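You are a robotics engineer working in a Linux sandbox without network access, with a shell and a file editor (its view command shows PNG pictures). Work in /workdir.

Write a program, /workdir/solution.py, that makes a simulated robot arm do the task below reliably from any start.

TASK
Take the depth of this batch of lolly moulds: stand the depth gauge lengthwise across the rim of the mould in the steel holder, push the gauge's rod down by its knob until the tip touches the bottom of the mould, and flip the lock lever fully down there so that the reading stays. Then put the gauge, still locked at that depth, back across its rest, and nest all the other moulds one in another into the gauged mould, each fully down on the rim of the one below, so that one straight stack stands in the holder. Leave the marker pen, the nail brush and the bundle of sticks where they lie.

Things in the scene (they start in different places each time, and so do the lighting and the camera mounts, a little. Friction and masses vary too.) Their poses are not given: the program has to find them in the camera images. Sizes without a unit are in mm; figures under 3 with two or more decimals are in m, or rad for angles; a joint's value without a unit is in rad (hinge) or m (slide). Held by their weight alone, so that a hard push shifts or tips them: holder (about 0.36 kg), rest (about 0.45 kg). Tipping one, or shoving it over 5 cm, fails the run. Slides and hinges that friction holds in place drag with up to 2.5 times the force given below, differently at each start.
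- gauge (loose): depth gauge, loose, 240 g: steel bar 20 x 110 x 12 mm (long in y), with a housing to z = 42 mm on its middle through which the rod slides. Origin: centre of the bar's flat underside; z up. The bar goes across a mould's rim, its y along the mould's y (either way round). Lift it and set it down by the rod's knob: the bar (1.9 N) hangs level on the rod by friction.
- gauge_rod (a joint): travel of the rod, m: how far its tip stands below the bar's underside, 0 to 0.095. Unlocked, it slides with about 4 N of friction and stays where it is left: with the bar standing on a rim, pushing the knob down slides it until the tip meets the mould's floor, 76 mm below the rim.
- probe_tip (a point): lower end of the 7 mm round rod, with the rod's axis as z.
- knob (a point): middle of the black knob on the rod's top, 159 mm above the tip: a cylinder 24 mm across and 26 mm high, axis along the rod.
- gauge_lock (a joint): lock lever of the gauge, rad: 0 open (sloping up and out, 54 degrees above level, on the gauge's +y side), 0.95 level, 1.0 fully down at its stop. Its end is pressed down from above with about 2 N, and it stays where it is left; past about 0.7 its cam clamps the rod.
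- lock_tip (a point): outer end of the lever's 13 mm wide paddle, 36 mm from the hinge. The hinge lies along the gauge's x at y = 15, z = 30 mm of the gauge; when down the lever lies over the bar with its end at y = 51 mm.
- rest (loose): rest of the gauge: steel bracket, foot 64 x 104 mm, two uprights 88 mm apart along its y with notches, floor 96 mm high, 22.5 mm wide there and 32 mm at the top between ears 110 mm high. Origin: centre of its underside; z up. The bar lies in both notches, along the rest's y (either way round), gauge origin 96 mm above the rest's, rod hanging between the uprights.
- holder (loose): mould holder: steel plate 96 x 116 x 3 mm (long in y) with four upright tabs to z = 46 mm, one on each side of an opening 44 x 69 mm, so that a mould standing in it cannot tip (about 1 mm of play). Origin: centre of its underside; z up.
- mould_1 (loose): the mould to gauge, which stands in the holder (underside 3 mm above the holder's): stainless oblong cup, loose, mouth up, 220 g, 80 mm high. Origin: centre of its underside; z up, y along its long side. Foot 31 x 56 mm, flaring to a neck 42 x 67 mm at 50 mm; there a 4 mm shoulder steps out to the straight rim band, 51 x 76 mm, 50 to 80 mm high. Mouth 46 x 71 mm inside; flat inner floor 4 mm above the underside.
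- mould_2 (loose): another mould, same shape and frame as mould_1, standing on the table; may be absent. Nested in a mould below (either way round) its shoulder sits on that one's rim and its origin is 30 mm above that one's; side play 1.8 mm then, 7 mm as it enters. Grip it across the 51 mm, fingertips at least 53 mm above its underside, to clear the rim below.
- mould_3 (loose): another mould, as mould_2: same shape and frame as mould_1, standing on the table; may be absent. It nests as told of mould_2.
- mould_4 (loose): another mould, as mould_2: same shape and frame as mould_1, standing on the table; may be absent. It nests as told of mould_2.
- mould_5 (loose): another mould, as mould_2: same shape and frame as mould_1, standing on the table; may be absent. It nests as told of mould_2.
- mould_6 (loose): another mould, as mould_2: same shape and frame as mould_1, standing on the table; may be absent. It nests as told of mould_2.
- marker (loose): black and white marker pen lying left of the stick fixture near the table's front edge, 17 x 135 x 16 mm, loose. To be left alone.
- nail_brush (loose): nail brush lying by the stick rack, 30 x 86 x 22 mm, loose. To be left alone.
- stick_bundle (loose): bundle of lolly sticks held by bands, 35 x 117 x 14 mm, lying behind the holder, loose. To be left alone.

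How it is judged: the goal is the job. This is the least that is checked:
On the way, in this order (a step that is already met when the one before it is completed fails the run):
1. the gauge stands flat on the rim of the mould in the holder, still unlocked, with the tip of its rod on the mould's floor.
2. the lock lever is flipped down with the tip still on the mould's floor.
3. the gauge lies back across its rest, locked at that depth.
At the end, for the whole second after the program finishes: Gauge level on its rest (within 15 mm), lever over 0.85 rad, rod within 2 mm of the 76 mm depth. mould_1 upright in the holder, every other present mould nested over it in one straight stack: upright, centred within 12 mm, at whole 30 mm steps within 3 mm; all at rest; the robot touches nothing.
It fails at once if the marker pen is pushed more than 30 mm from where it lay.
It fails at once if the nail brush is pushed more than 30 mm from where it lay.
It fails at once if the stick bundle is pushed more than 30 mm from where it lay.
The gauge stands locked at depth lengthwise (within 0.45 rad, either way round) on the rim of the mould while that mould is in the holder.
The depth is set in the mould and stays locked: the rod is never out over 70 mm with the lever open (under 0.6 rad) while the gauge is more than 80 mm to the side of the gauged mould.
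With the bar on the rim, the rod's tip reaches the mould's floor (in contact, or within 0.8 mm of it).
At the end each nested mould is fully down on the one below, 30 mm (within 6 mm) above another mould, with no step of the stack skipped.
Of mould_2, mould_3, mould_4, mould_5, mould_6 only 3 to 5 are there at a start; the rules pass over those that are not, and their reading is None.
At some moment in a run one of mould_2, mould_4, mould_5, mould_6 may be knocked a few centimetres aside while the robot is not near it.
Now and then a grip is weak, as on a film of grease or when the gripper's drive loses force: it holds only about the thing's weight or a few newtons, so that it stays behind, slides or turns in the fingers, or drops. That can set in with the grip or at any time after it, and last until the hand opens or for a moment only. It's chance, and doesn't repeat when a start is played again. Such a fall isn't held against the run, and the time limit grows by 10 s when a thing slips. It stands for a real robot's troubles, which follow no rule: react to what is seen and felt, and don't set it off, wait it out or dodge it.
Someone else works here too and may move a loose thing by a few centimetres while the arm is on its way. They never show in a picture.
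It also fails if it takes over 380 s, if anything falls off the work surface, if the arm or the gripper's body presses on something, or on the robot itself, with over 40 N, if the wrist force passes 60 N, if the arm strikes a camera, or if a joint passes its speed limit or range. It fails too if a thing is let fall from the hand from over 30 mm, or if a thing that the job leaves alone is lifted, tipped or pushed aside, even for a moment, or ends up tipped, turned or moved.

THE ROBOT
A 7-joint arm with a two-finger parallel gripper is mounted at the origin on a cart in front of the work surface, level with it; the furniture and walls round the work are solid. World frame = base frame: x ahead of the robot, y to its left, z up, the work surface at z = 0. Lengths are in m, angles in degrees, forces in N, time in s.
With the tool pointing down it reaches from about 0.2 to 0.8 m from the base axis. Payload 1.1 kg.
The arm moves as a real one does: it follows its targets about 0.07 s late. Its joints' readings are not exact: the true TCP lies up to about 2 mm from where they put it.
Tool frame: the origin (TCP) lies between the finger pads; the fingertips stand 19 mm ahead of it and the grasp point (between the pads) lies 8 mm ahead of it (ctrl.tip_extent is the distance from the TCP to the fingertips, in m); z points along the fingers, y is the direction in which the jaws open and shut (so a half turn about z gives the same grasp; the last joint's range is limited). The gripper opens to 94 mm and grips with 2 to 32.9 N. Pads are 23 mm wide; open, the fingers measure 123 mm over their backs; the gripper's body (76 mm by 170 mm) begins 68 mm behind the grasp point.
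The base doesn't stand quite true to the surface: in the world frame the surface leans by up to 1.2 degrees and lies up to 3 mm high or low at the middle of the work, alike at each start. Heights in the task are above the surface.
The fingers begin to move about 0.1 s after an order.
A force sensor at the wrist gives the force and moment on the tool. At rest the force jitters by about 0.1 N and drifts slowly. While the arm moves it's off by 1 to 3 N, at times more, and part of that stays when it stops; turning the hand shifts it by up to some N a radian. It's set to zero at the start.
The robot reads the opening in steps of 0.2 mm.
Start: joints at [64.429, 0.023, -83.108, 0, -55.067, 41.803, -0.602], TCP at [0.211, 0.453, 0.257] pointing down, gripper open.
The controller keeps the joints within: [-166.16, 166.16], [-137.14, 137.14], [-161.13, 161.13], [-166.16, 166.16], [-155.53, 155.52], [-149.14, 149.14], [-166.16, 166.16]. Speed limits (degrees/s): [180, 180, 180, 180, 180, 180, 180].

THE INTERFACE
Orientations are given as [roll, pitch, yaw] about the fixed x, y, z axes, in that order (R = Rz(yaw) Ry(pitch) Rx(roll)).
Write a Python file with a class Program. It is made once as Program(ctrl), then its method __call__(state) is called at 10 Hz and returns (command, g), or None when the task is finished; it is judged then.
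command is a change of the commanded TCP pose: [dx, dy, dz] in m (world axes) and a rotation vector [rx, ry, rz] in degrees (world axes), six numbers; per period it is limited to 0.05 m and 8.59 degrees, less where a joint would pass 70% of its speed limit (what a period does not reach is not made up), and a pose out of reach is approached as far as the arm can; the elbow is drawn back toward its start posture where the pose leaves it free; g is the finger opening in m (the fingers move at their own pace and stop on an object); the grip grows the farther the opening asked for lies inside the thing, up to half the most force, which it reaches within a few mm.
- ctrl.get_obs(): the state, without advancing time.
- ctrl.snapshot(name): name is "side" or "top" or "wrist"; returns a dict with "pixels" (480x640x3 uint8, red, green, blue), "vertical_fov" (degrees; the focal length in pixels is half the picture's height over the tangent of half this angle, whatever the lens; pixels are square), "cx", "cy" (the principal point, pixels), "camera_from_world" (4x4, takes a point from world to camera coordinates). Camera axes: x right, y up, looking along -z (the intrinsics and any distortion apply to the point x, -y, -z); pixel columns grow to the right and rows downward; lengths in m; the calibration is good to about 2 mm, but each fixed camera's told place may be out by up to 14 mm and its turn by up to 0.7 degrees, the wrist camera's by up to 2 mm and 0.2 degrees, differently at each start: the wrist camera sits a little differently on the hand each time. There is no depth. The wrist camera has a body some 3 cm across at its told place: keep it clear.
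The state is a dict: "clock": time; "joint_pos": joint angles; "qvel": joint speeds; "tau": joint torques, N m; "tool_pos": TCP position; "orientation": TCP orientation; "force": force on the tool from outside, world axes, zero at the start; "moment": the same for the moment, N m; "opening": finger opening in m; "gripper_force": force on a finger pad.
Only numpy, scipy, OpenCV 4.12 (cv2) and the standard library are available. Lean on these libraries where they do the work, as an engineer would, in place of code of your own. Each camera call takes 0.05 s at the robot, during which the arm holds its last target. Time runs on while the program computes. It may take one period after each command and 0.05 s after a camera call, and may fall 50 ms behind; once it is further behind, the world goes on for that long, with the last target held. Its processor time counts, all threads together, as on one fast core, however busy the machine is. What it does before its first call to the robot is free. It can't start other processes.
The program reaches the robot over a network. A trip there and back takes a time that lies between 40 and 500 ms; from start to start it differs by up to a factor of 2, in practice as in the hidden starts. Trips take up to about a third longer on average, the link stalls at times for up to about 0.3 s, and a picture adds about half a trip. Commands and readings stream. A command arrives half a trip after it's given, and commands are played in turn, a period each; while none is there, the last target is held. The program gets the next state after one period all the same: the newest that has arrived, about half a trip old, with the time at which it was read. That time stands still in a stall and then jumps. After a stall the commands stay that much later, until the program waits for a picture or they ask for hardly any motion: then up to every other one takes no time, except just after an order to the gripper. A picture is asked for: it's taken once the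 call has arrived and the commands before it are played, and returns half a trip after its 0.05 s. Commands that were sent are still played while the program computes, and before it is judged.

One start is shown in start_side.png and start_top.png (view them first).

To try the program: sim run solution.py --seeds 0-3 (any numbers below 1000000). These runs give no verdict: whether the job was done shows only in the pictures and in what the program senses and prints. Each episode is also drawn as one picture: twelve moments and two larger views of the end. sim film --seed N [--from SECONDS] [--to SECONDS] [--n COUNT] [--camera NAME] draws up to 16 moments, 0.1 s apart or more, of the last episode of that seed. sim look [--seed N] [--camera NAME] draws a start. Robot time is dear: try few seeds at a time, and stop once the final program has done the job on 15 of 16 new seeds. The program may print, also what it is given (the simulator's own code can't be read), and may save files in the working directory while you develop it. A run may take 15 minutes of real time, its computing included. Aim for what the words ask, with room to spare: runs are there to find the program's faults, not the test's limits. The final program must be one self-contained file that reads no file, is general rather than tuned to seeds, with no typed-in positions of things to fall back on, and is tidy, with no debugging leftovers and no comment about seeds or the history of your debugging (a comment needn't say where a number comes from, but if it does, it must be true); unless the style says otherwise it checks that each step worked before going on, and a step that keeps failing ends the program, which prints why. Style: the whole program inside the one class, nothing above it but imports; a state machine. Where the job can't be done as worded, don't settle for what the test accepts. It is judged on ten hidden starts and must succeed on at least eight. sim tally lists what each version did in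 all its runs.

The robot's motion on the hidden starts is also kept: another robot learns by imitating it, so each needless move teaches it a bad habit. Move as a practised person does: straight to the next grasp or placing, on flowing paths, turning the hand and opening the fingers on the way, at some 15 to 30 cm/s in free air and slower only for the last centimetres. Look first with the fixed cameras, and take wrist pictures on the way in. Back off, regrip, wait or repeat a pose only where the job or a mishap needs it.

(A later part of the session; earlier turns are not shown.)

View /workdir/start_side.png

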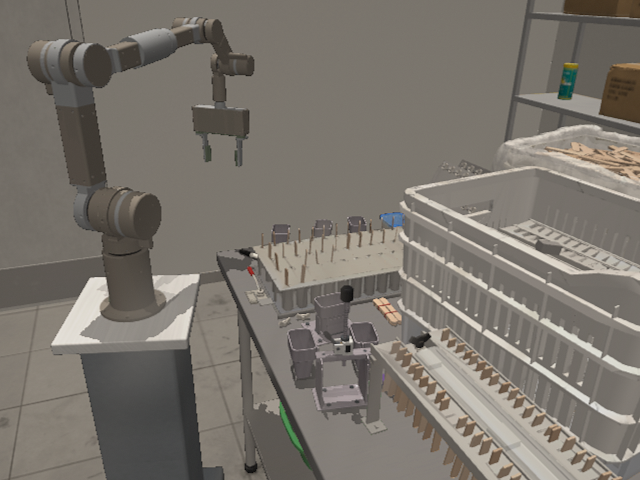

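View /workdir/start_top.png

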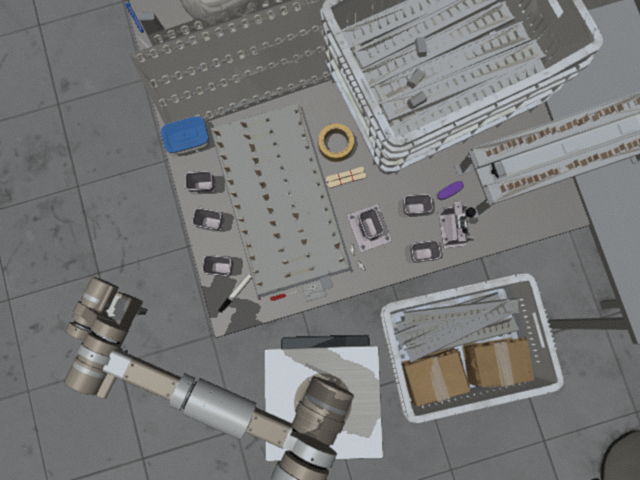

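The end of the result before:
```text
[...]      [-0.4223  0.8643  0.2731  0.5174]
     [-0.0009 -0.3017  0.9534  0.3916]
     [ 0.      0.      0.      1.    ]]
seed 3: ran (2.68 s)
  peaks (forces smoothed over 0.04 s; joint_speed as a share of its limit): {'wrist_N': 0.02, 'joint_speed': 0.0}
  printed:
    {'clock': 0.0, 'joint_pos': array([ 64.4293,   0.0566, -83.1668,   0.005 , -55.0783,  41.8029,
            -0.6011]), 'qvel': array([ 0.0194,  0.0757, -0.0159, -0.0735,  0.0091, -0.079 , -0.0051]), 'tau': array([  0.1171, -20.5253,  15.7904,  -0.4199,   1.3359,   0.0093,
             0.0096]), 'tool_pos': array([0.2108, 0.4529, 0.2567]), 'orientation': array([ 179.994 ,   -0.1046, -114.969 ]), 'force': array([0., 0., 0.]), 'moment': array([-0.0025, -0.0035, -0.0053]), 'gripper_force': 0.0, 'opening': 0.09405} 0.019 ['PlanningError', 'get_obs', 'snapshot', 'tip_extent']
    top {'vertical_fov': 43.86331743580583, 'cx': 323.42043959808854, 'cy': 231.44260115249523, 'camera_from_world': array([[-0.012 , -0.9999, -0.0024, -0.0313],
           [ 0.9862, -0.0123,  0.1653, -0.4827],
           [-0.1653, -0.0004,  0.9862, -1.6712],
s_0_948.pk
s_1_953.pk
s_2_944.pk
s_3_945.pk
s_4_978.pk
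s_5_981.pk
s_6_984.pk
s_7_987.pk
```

```bash
cd /workdir; cat > util.py <<'E'
import numpy as np, cv2, pickle, glob
from scipy.spatial.transform import Rotation as Rot
np.set_printoptions(precision=4,suppress=True,linewidth=160)
def proj(s,P):
    P=np.asarray(P,float);T=s['camera_from_world'];c=P@T[:3,:3].T+T[:3,3]
    f=240/np.tan(np.radians(s['vertical_fov'])/2)
    return np.stack([s['cx']+f*c[...,0]/-c[...,2], s['cy']+f*c[...,1]/c[...,2]],-1)
def ortho(s,z,x0=0.15,x1=0.8,y0=-0.5,y1=0.45,res=0.001):
    xs=np.arange(x1,x0,-res);ys=np.arange(y1,y0,-res)
    X,Y=np.meshgrid(xs,ys,indexing='ij')
    uv=proj(s,np.stack([X,Y,X*0+z],-1)).astype(np.float32)
    return cv2.remap(s['pixels'],uv[...,0],uv[...,1],cv2.INTER_CUBIC)
def save(n,im): cv2.imwrite(n,im[...,::-1])
E
python3 -c "
from util import *
fs=sorted(glob.glob('data/s_*'))
ims=[]
for f in fs:
    d=pickle.load(open(f,'rb'))
    o=ortho(d['top'],0.08,0.2,0.75,-0.5,0.42).copy()
    for x in np.arange(.2,.76,.1): cv2.putText(o,'%.1f'%x,(0,int((.75-x)*1000)),0,.4,(255,0,0))
    for y in np.arange(-.4,.45,.1): cv2.putText(o,'|%.1f'%y,(int((.42-y)*1000),540),0,.4,(255,0,0))
    ims.append(o)
    st=d['st'];T=np.eye(4);T[:3,:3]=Rot.from_euler('xyz',st['orientation'],degrees=True).as_matrix();T[:3,3]=st['tool_pos']
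    print(np.linalg.inv(d['wrist']['camera_from_world']@T)[:3].ravel())
save('pics/a.png',np.vstack([np.hstack(ims[0:2]),np.hstack(ims[2:4])]))
save('pics/b.png',np.vstack([np.hstack(ims[4:6]),np.hstack(ims[6:8])]))
"
```

View /workdir/pics/a.png

View /workdir/pics/b.png

```text
[ 0.0002 -0.954  -0.2999 -0.0818 -1.      0.     -0.0008 -0.0234  0.0008  0.2999 -0.954  -0.1351]
[ 0.0003 -0.954  -0.2999 -0.0818 -1.     -0.     -0.0008 -0.0234  0.0008  0.2999 -0.954  -0.1351]
[ 0.0002 -0.9539 -0.3    -0.0818 -1.      0.0001 -0.0008 -0.0234  0.0008  0.3    -0.9539 -0.1351]
[ 0.0002 -0.954  -0.2999 -0.0818 -1.      0.     -0.0009 -0.0234  0.0008  0.2999 -0.954  -0.1351]
[ 0.0003 -0.954  -0.2999 -0.0818 -1.     -0.     -0.0008 -0.0234  0.0008  0.2999 -0.954  -0.1351]
[ 0.0003 -0.9539 -0.3    -0.0818 -1.     -0.     -0.0009 -0.0234  0.0008  0.3    -0.9539 -0.1351]
[ 0.0002 -0.954  -0.2999 -0.0818 -1.      0.     -0.0008 -0.0234  0.0008  0.2999 -0.954  -0.1351]
[ 0.0002 -0.954  -0.2999 -0.0818 -1.      0.     -0.0009 -0.0234  0.0008  0.2999 -0.954  -0.1351]
```

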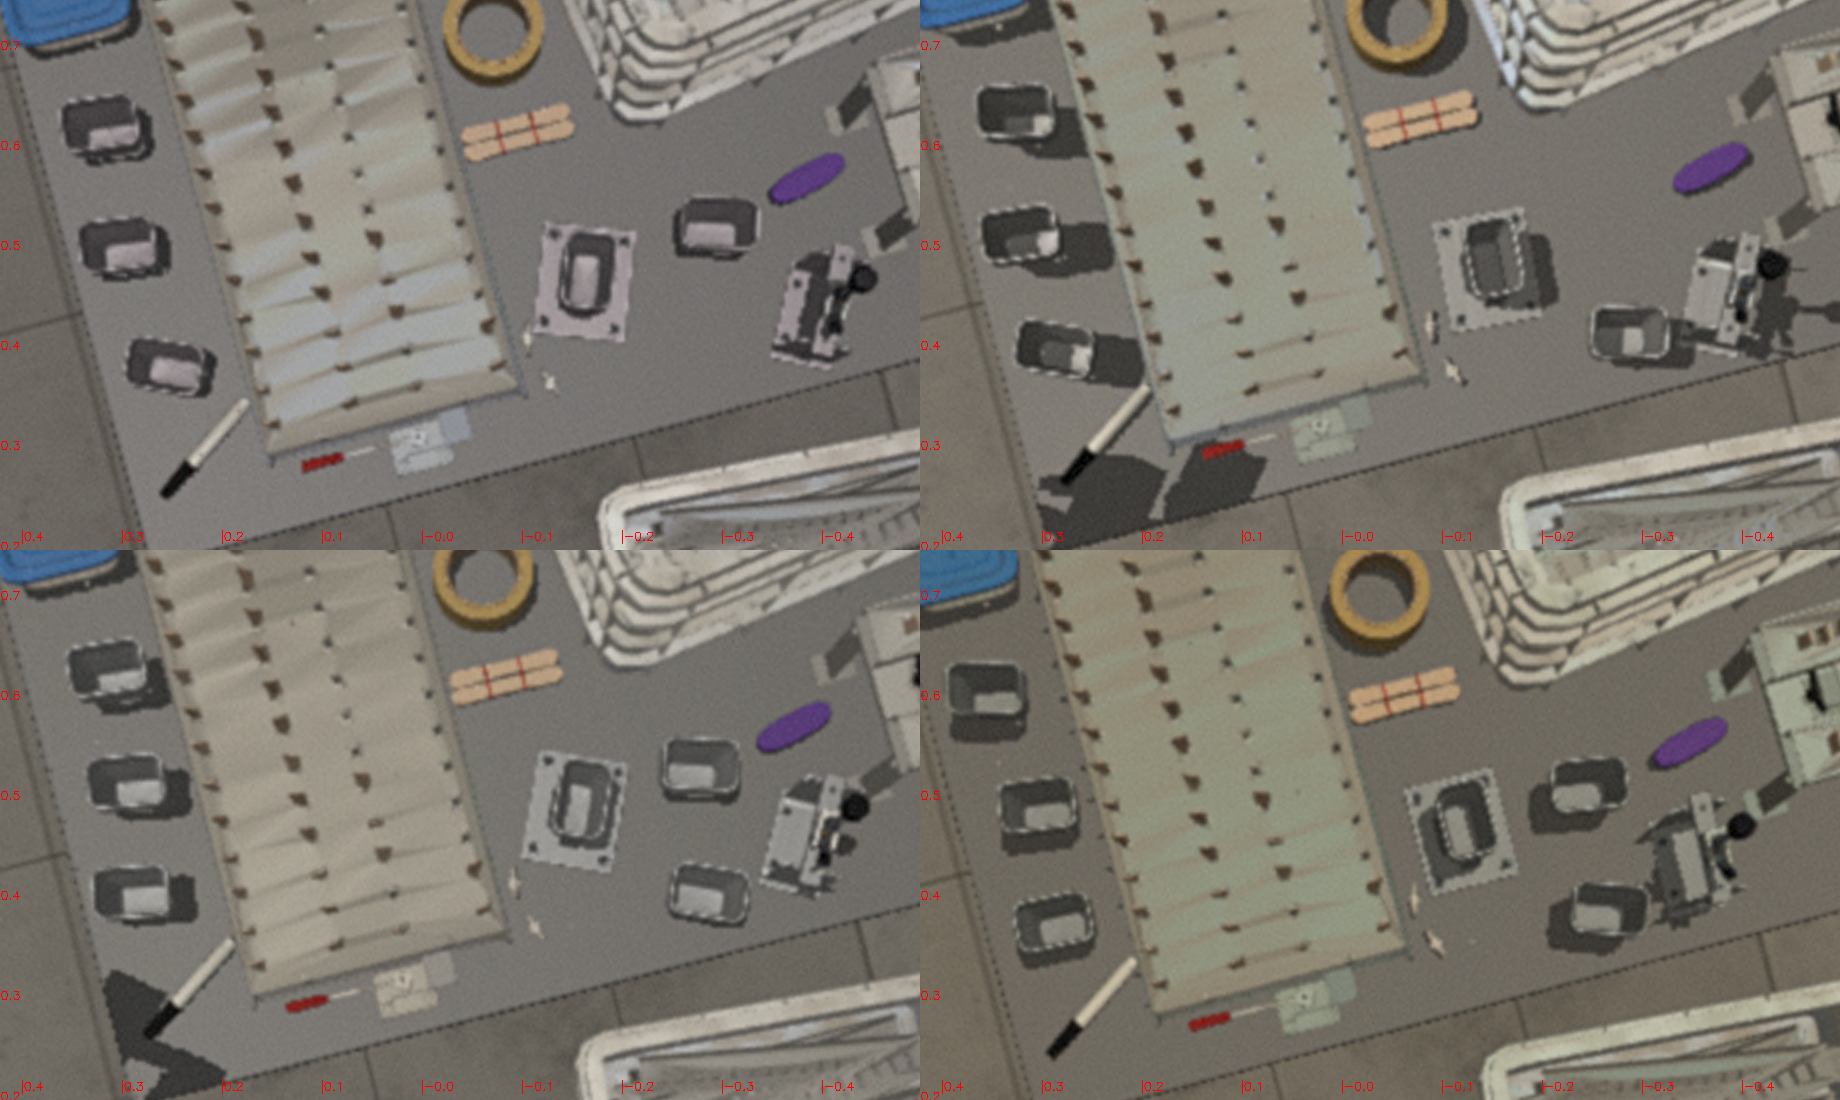

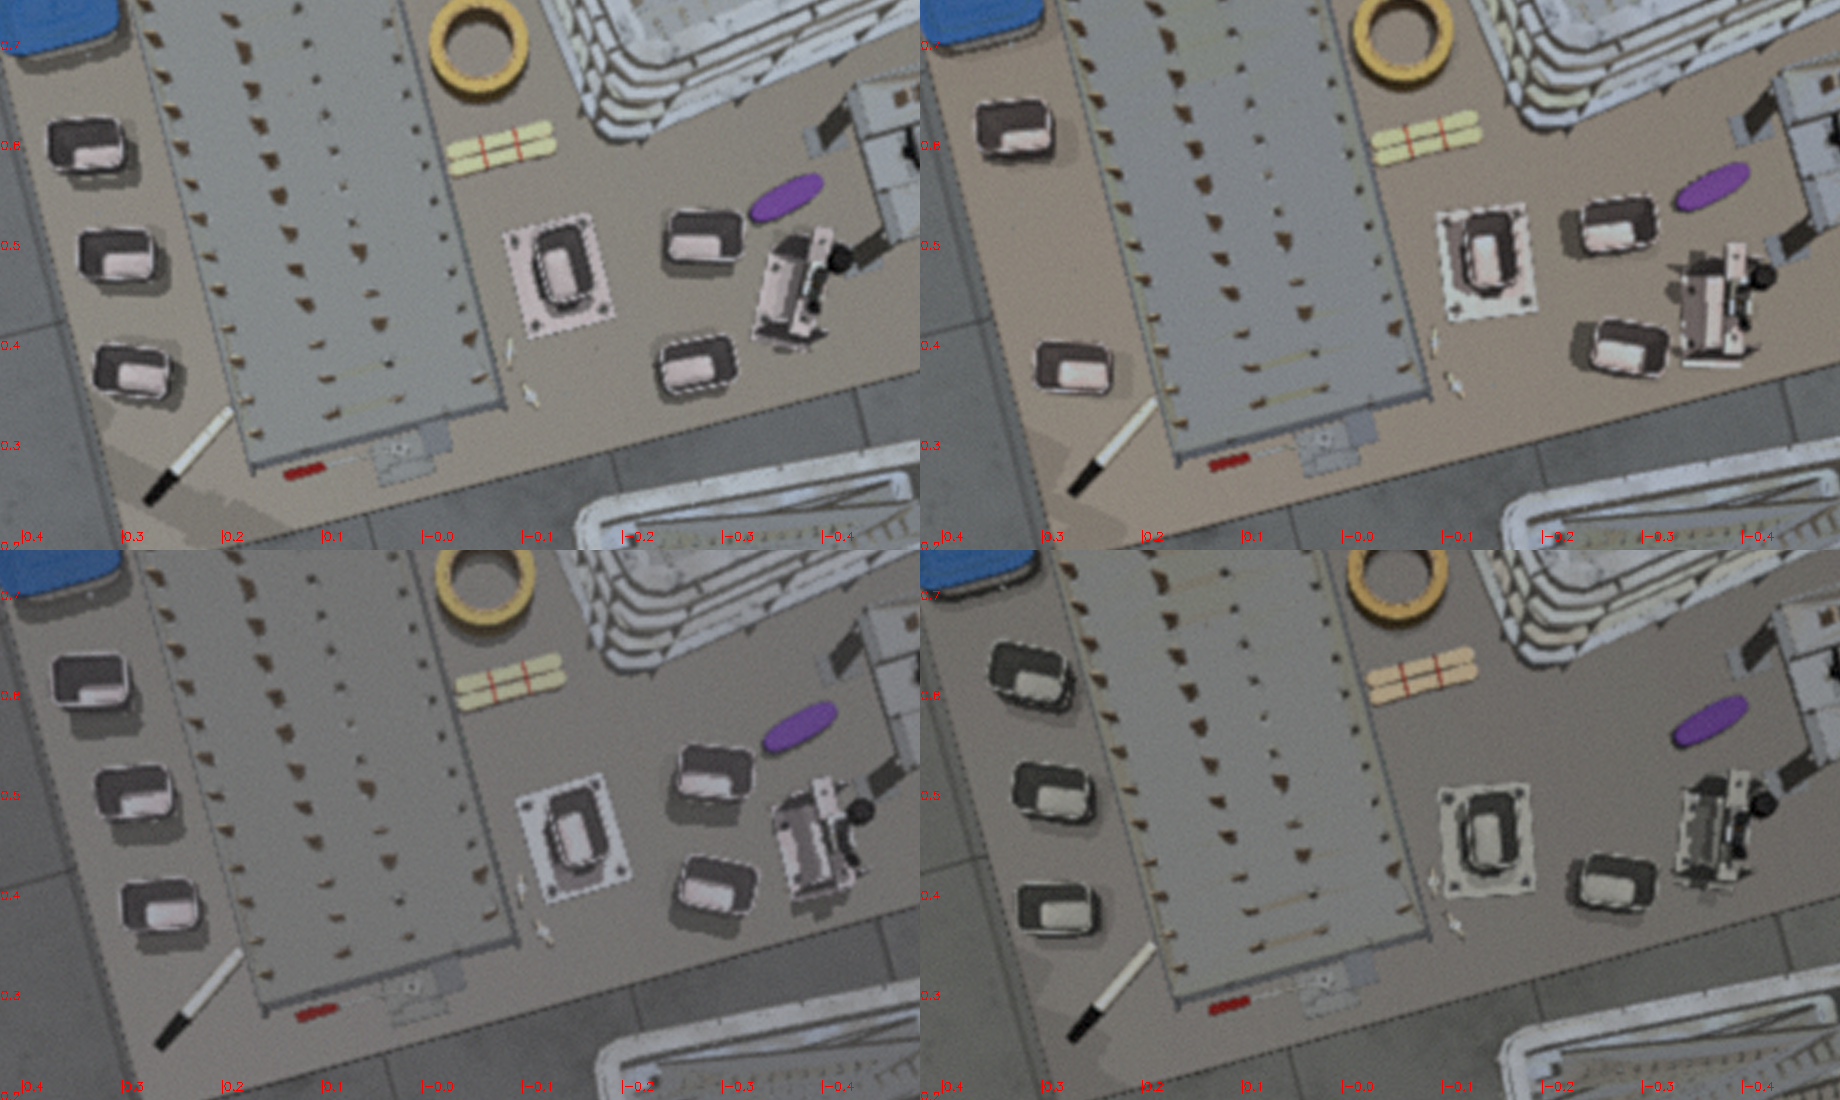

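```bash
cd /workdir; cat > cap2.py <<'E'
import numpy as np, pickle, time, os
from scipy.spatial.transform import Rotation as Rot
class Program:
    def __init__(s, ctrl):
        s.c=ctrl; s.g=s.run(); s.log=[]; s.pics=[]; s.op=0.094
    def __call__(s, st):
        s.st=st; s.log.append((st,getattr(s,'p',None)))
        return next(s.g,None)
    def go(s,p,yaw,op=None):
        p=np.array(p);p0=s.p.copy();y0=s.yaw
        if op is not None: s.op=op
        n=int(max(np.linalg.norm(p-p0)/0.02,abs(yaw-y0)/4.5,5))+1
        for i in range(1,n+1):
            u=(1-np.cos(np.pi*i/n))/2
            q=p0+(p-p0)*u;y=y0+(yaw-y0)*u
            d=np.r_[q-s.p,0,0,y-s.yaw];s.p=q;s.yaw=y
            yield d,s.op
        yield np.zeros(6),s.op
    def pic(s,tag,cams=('wrist',)):
        for c in cams:
            d=s.c.snapshot(c);d['st']=s.c.get_obs();d['tag']=tag;d['cam']=c;d['p']=s.p.copy();d['yaw']=s.yaw
            s.pics.append(d)
        print(tag,d['st']['clock'],s.p,d['st']['tool_pos'],d['st']['orientation'],d['st']['joint_pos'].round(0),d['st']['force'].round(1))
    def run(s):
        np.set_printoptions(precision=4,suppress=True,linewidth=200)
        s.p=s.st['tool_pos'].copy();s.yaw=s.st['orientation'][2]
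        s.pic('start',('top','side','wrist'))
        yield from s.go([.40,.30,.15],-90); s.pic('m1')
        yield from s.go([.50,.30,.15],-90); s.pic('m2')
        yield from s.go([.60,.32,.15],-90,.07); s.pic('m3')
        yield from s.go([.47,.1,.25],-90,0.05)
        yield from s.go([.46,-.15,.2],-90,0.05); s.pic('h90',('wrist','side'))
        yield from s.go([.45,-.28,.31],-90,0.07); s.pic('g_far')
        yield from s.go([.44,-.38,.31],-90,0.024); s.pic('g90',('wrist','side'))
        yield from s.go([.44,-.38,.31],-180,0.06); s.pic('g180',('wrist','side'))
        yield from s.go([.44,-.15,.31],-180,0.0); 
        yield from s.go([.44,-.15,.22],-180,0.0); s.pic('h180',('wrist','side','top'))
        pickle.dump((s.pics,s.log),open('/workdir/data/w_%d.pk'%os.getpid(),'wb'))
E
sim run cap2.py --seeds 0-3; ls data
```

```text
seed 0: ran (19.0 s)
  peaks (forces smoothed over 0.04 s; joint_speed as a share of its limit): {'wrist_N': 1.26, 'joint_speed': 0.38}
  printed:
    start 1.0167 [0.2109 0.4529 0.2567] [0.2108 0.4529 0.2567] [ 179.9943   -0.1077 -114.9689] [ 64.   0. -83.   0. -55.  42.  -1.] [-0.1 -0.1 -0.1]
    m1 2.9 [0.4  0.3  0.15] [0.3999 0.3008 0.1523] [-179.9167    0.0676  -89.9391] [ 36.   2. -93.   0. -51.  33. -54.] [-0.5 -0.2 -0.1]
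    m2 3.975 [0.5  0.3  0.15] [0.4993 0.2991 0.1474] [179.7278  -0.1543 -90.0552] [ 30.  16. -80.   0. -47.  38. -60.] [-0.8 -0.2 -0.2]
    m3 5.0583 [0.6  0.32 0.15] [0.6006 0.3214 0.153 ] [-179.8182    0.0995  -89.9345] [ 28.  32. -60.   0. -41.  46. -62.] [-0.8  0.1 -0.6]
    h90 8.7167 [ 0.46 -0.15  0.2 ] [ 0.4599 -0.1502  0.2008] [179.9906   0.009  -90.0684] [ -19.   -2.  -91.    0.  -54.   36. -109.] [-0.8 -0.   0.2]
    g_far 10.1 [ 0.45 -0.28  0.31] [ 0.4505 -0.2797  0.3112] [-179.9749   -0.0096  -89.981 ] [ -32.    5.  -72.    0.  -55.   48. -122.] [-0.8 -0.1  0.2]
    g90 11.5333 [ 0.44 -0.38  0.31] [ 0.4395 -0.3805  0.3096] [179.9136   0.0832 -90.1047] [ -41.   13.  -64.    0.  -51.   52. -131.] [-0.9  0.  -0.4]
    g180 14.4833 [ 0.44 -0.38  0.31] [ 0.4407 -0.3799  0.3118] [-179.9202    0.0973 -179.982 ] [-41.  13. -64.   0. -51.  52. -41.] [ 0.6 -0.6  0.1]
    h180 17.6 [ 0.44 -0.15  0.22] [ 0.4399 -0.1488  0.2201] [ 179.968    -0.0765 -179.9217] [-19.  -5. -92.   0. -56.  37. -19.] [ 0.8 -1.1 -0.2]
seed 1: ran (19.05 s)
  peaks (forces smoothed over 0.04 s; joint_speed as a share of its limit): {'wrist_N': 1.26, 'joint_speed': 0.38}
  printed:
    start 1.0167 [0.2109 0.4529 0.2567] [0.2108 0.4529 0.2567] [ 179.9927   -0.1076 -114.9703] [ 64.   0. -83.   0. -55.  42.  -1.] [0.  0.1 0. ]
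    m1 2.9 [0.4  0.3  0.15] [0.3999 0.3009 0.1524] [-179.9121    0.0708  -89.9384] [ 36.   2. -93.   0. -51.  33. -54.] [-0.1  0.7 -0.1]
    m2 3.975 [0.5  0.3  0.15] [0.4993 0.2992 0.1474] [179.7261  -0.1553 -90.0572] [ 30.  16. -80.   0. -47.  38. -60.] [-0.1  0.8 -0.4]
    m3 5.0583 [0.6  0.32 0.15] [0.6006 0.3214 0.1529] [-179.8267    0.0977  -89.9415] [ 28.  32. -60.   0. -41.  47. -62.] [0.3 0.2 0.2]
    h90 8.7167 [ 0.46 -0.15  0.2 ] [ 0.4599 -0.1502  0.2008] [179.9904   0.0084 -90.0696] [ -19.   -2.  -91.    0.  -54.   36. -109.] [0.1 0.5 0. ]
    g_far 10.1 [ 0.45 -0.28  0.31] [ 0.4504 -0.2796  0.3112] [-179.9848   -0.0041  -89.9824] [ -32.    5.  -72.    0.  -55.   48. -122.] [ 0.2  0.4 -0.4]
    g90 11.55 [ 0.44 -0.38  0.31] [ 0.4395 -0.3805  0.3097] [179.9129   0.0833 -90.1061] [ -41.   13.  -64.    0.  -51.   52. -131.] [ 0.6  0.6 -0.1]
    g180 14.5083 [ 0.44 -0.38  0.31] [ 0.4408 -0.3799  0.3118] [-179.926     0.0924 -179.9844] [-41.  13. -64.   0. -51.  52. -41.] [-0.8  0.5 -0.3]
    h180 17.6417 [ 0.44 -0.15  0.22] [ 0.44   -0.1488  0.2202] [ 179.9689   -0.0722 -179.9268] [-19.  -5. -92.   0. -56.  37. -19.] [-0.9  0.2  0.1]
seed 2: ran (19.67 s)
  peaks (forces smoothed over 0.04 s; joint_speed as a share of its limit): {'wrist_N': 1.25, 'joint_speed': 0.38}
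  printed:
    start 1.1167 [0.2108 0.4529 0.2567] [0.2109 0.4529 0.2567] [ 179.995    -0.1055 -114.9709] [ 64.   0. -83.   0. -55.  42.  -1.] [ 0.1 -0.1  0. ]
    m1 3.0417 [0.4  0.3  0.15] [0.3999 0.3008 0.1522] [-179.9237    0.0631  -89.9413] [ 36.   2. -93.   0. -51.  33. -54.] [ 0.2 -0.3 -0.1]
    m2 4.1583 [0.5  0.3  0.15] [0.4995 0.299  0.1475] [179.7318  -0.1508 -90.083 ] [ 30.  16. -80.   0. -47.  38. -60.] [-0.3 -0.1  0.2]
    m3 5.2833 [0.6  0.32 0.15] [0.6006 0.3216 0.1533] [-179.7949    0.1125  -89.9265] [ 28.  32. -60.   0. -41.  47. -62.] [-0.  -0.2  0.1]
    h90 9.0167 [ 0.46 -0.15  0.2 ] [ 0.4599 -0.1502  0.2008] [179.9911   0.0075 -90.0696] [ -19.   -2.  -91.    0.  -54.   36. -109.] [ 0.2 -0.3 -0.2]
    g_far 10.4417 [ 0.45 -0.28  0.31] [ 0.4505 -0.2796  0.3112] [-179.9785   -0.0069  -89.9768] [ -32.    5.  -72.    0.  -55.   48. -122.] [ 0.2 -0.2 -0.2]
    g90 11.9583 [ 0.44 -0.38  0.31] [ 0.4395 -0.3805  0.3096] [179.9106   0.0848 -90.1111] [ -41.   13.  -64.    0.  -51.   52. -131.] [-0.  -0.2  0. ]
    g180 15.0 [ 0.44 -0.38  0.31] [ 0.4407 -0.3798  0.3118] [-179.934     0.0826 -179.986 ] [-41.  13. -64.   0. -51.  52. -41.] [-0.1 -0.  -0.1]
    h180 18.25 [ 0.44 -0.15  0.22] [ 0.44   -0.1488  0.2202] [ 179.9698   -0.07   -179.9251] [-19.  -5. -92.   0. -56.  37. -19.] [-0.2 -0.3 -0.1]
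seed 3: ran (20.45 s)
  peaks (forces smoothed over 0.04 s; joint_speed as a share of its limit): {'wrist_N': 1.26, 'joint_speed': 0.38}; upsets: ['mould_3 was moved 25 mm at 8.2 s']
  printed:
    start 1.25 [0.2108 0.4529 0.2567] [0.2108 0.4529 0.2567] [ 179.994    -0.1063 -114.97  ] [ 64.   0. -83.   0. -55.  42.  -1.] [ 0.   0.1 -0. ]
    m1 3.2083 [0.4  0.3  0.15] [0.3999 0.3008 0.1522] [-179.923     0.0628  -89.9402] [ 36.   2. -93.   0. -51.  33. -54.] [-0.1 -0.4 -0.5]
    m2 4.3833 [0.5  0.3  0.15] [0.4994 0.2992 0.1476] [179.7376  -0.148  -90.0589] [ 30.  16. -80.   0. -47.  38. -60.] [-0.5 -0.3 -0.3]
    m3 5.55 [0.6  0.32 0.15] [0.6007 0.3215 0.1535] [-179.7771    0.1225  -89.9409] [ 28.  32. -60.   0. -41.  47. -62.] [ 0.2 -0.3 -0.6]
    h90 9.4 [ 0.46 -0.15  0.2 ] [ 0.4599 -0.1503  0.2008] [179.9963   0.0051 -90.0718] [ -19.   -2.  -91.    0.  -54.   36. -109.] [-0.4  0.1 -0.4]
    g_far 10.875 [ 0.45 -0.28  0.31] [ 0.4505 -0.2794  0.3112] [-179.9843   -0.0047  -89.9588] [ -32.    5.  -72.    0.  -55.   48. -122.] [-0.  -0.3 -0.6]
    g90 12.5 [ 0.44 -0.38  0.31] [ 0.4393 -0.3806  0.3096] [179.9064   0.0889 -90.1224] [ -41.   13.  -64.    0.  -51.   52. -131.] [-0.1 -0.  -0.5]
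    g180 15.6167 [ 0.44 -0.38  0.31] [ 0.4404 -0.3801  0.3117] [-179.9384    0.079   179.9807] [-41.  13. -64.   0. -51.  52. -41.] [-0.2 -0.6 -0.5]
    h180 19.0167 [ 0.44 -0.15  0.22] [ 0.44   -0.1488  0.2202] [ 179.9702   -0.0712 -179.9214] [-19.  -5. -92.   0. -56.  37. -19.] [ 0.4 -0.6 -0.2]
seed 0 drawn, picture: /workdir/pics/film_12_0.png
seed 1 drawn, picture: /workdir/pics/film_12_1.png
seed 2 drawn, picture: /workdir/pics/film_12_2.png
seed 3 drawn, picture: /workdir/pics/film_12_3.png
4 run
s_0_948.pk
s_1_953.pk
s_2_944.pk
s_3_945.pk
s_4_978.pk
s_5_981.pk
s_6_984.pk
s_7_987.pk
w_1067.pk
w_1068.pk
w_1069.pk
w_1071.pk
```

```bash
cd /workdir; python3 -c "
from util import *
fs=sorted(glob.glob('data/w_*'))
for k,f in enumerate(fs):
    P,L=pickle.load(open(f,'rb'))
    ims=[p['pixels'] for p in P if p['cam']=='wrist'][1:]+[P[-2]['pixels']]
    save('pics/w%d.png'%k,np.vstack([np.hstack(ims[i:i+3]) for i in (0,3,6)]))
"
```

View /workdir/pics/w0.png

View /workdir/pics/w2.png

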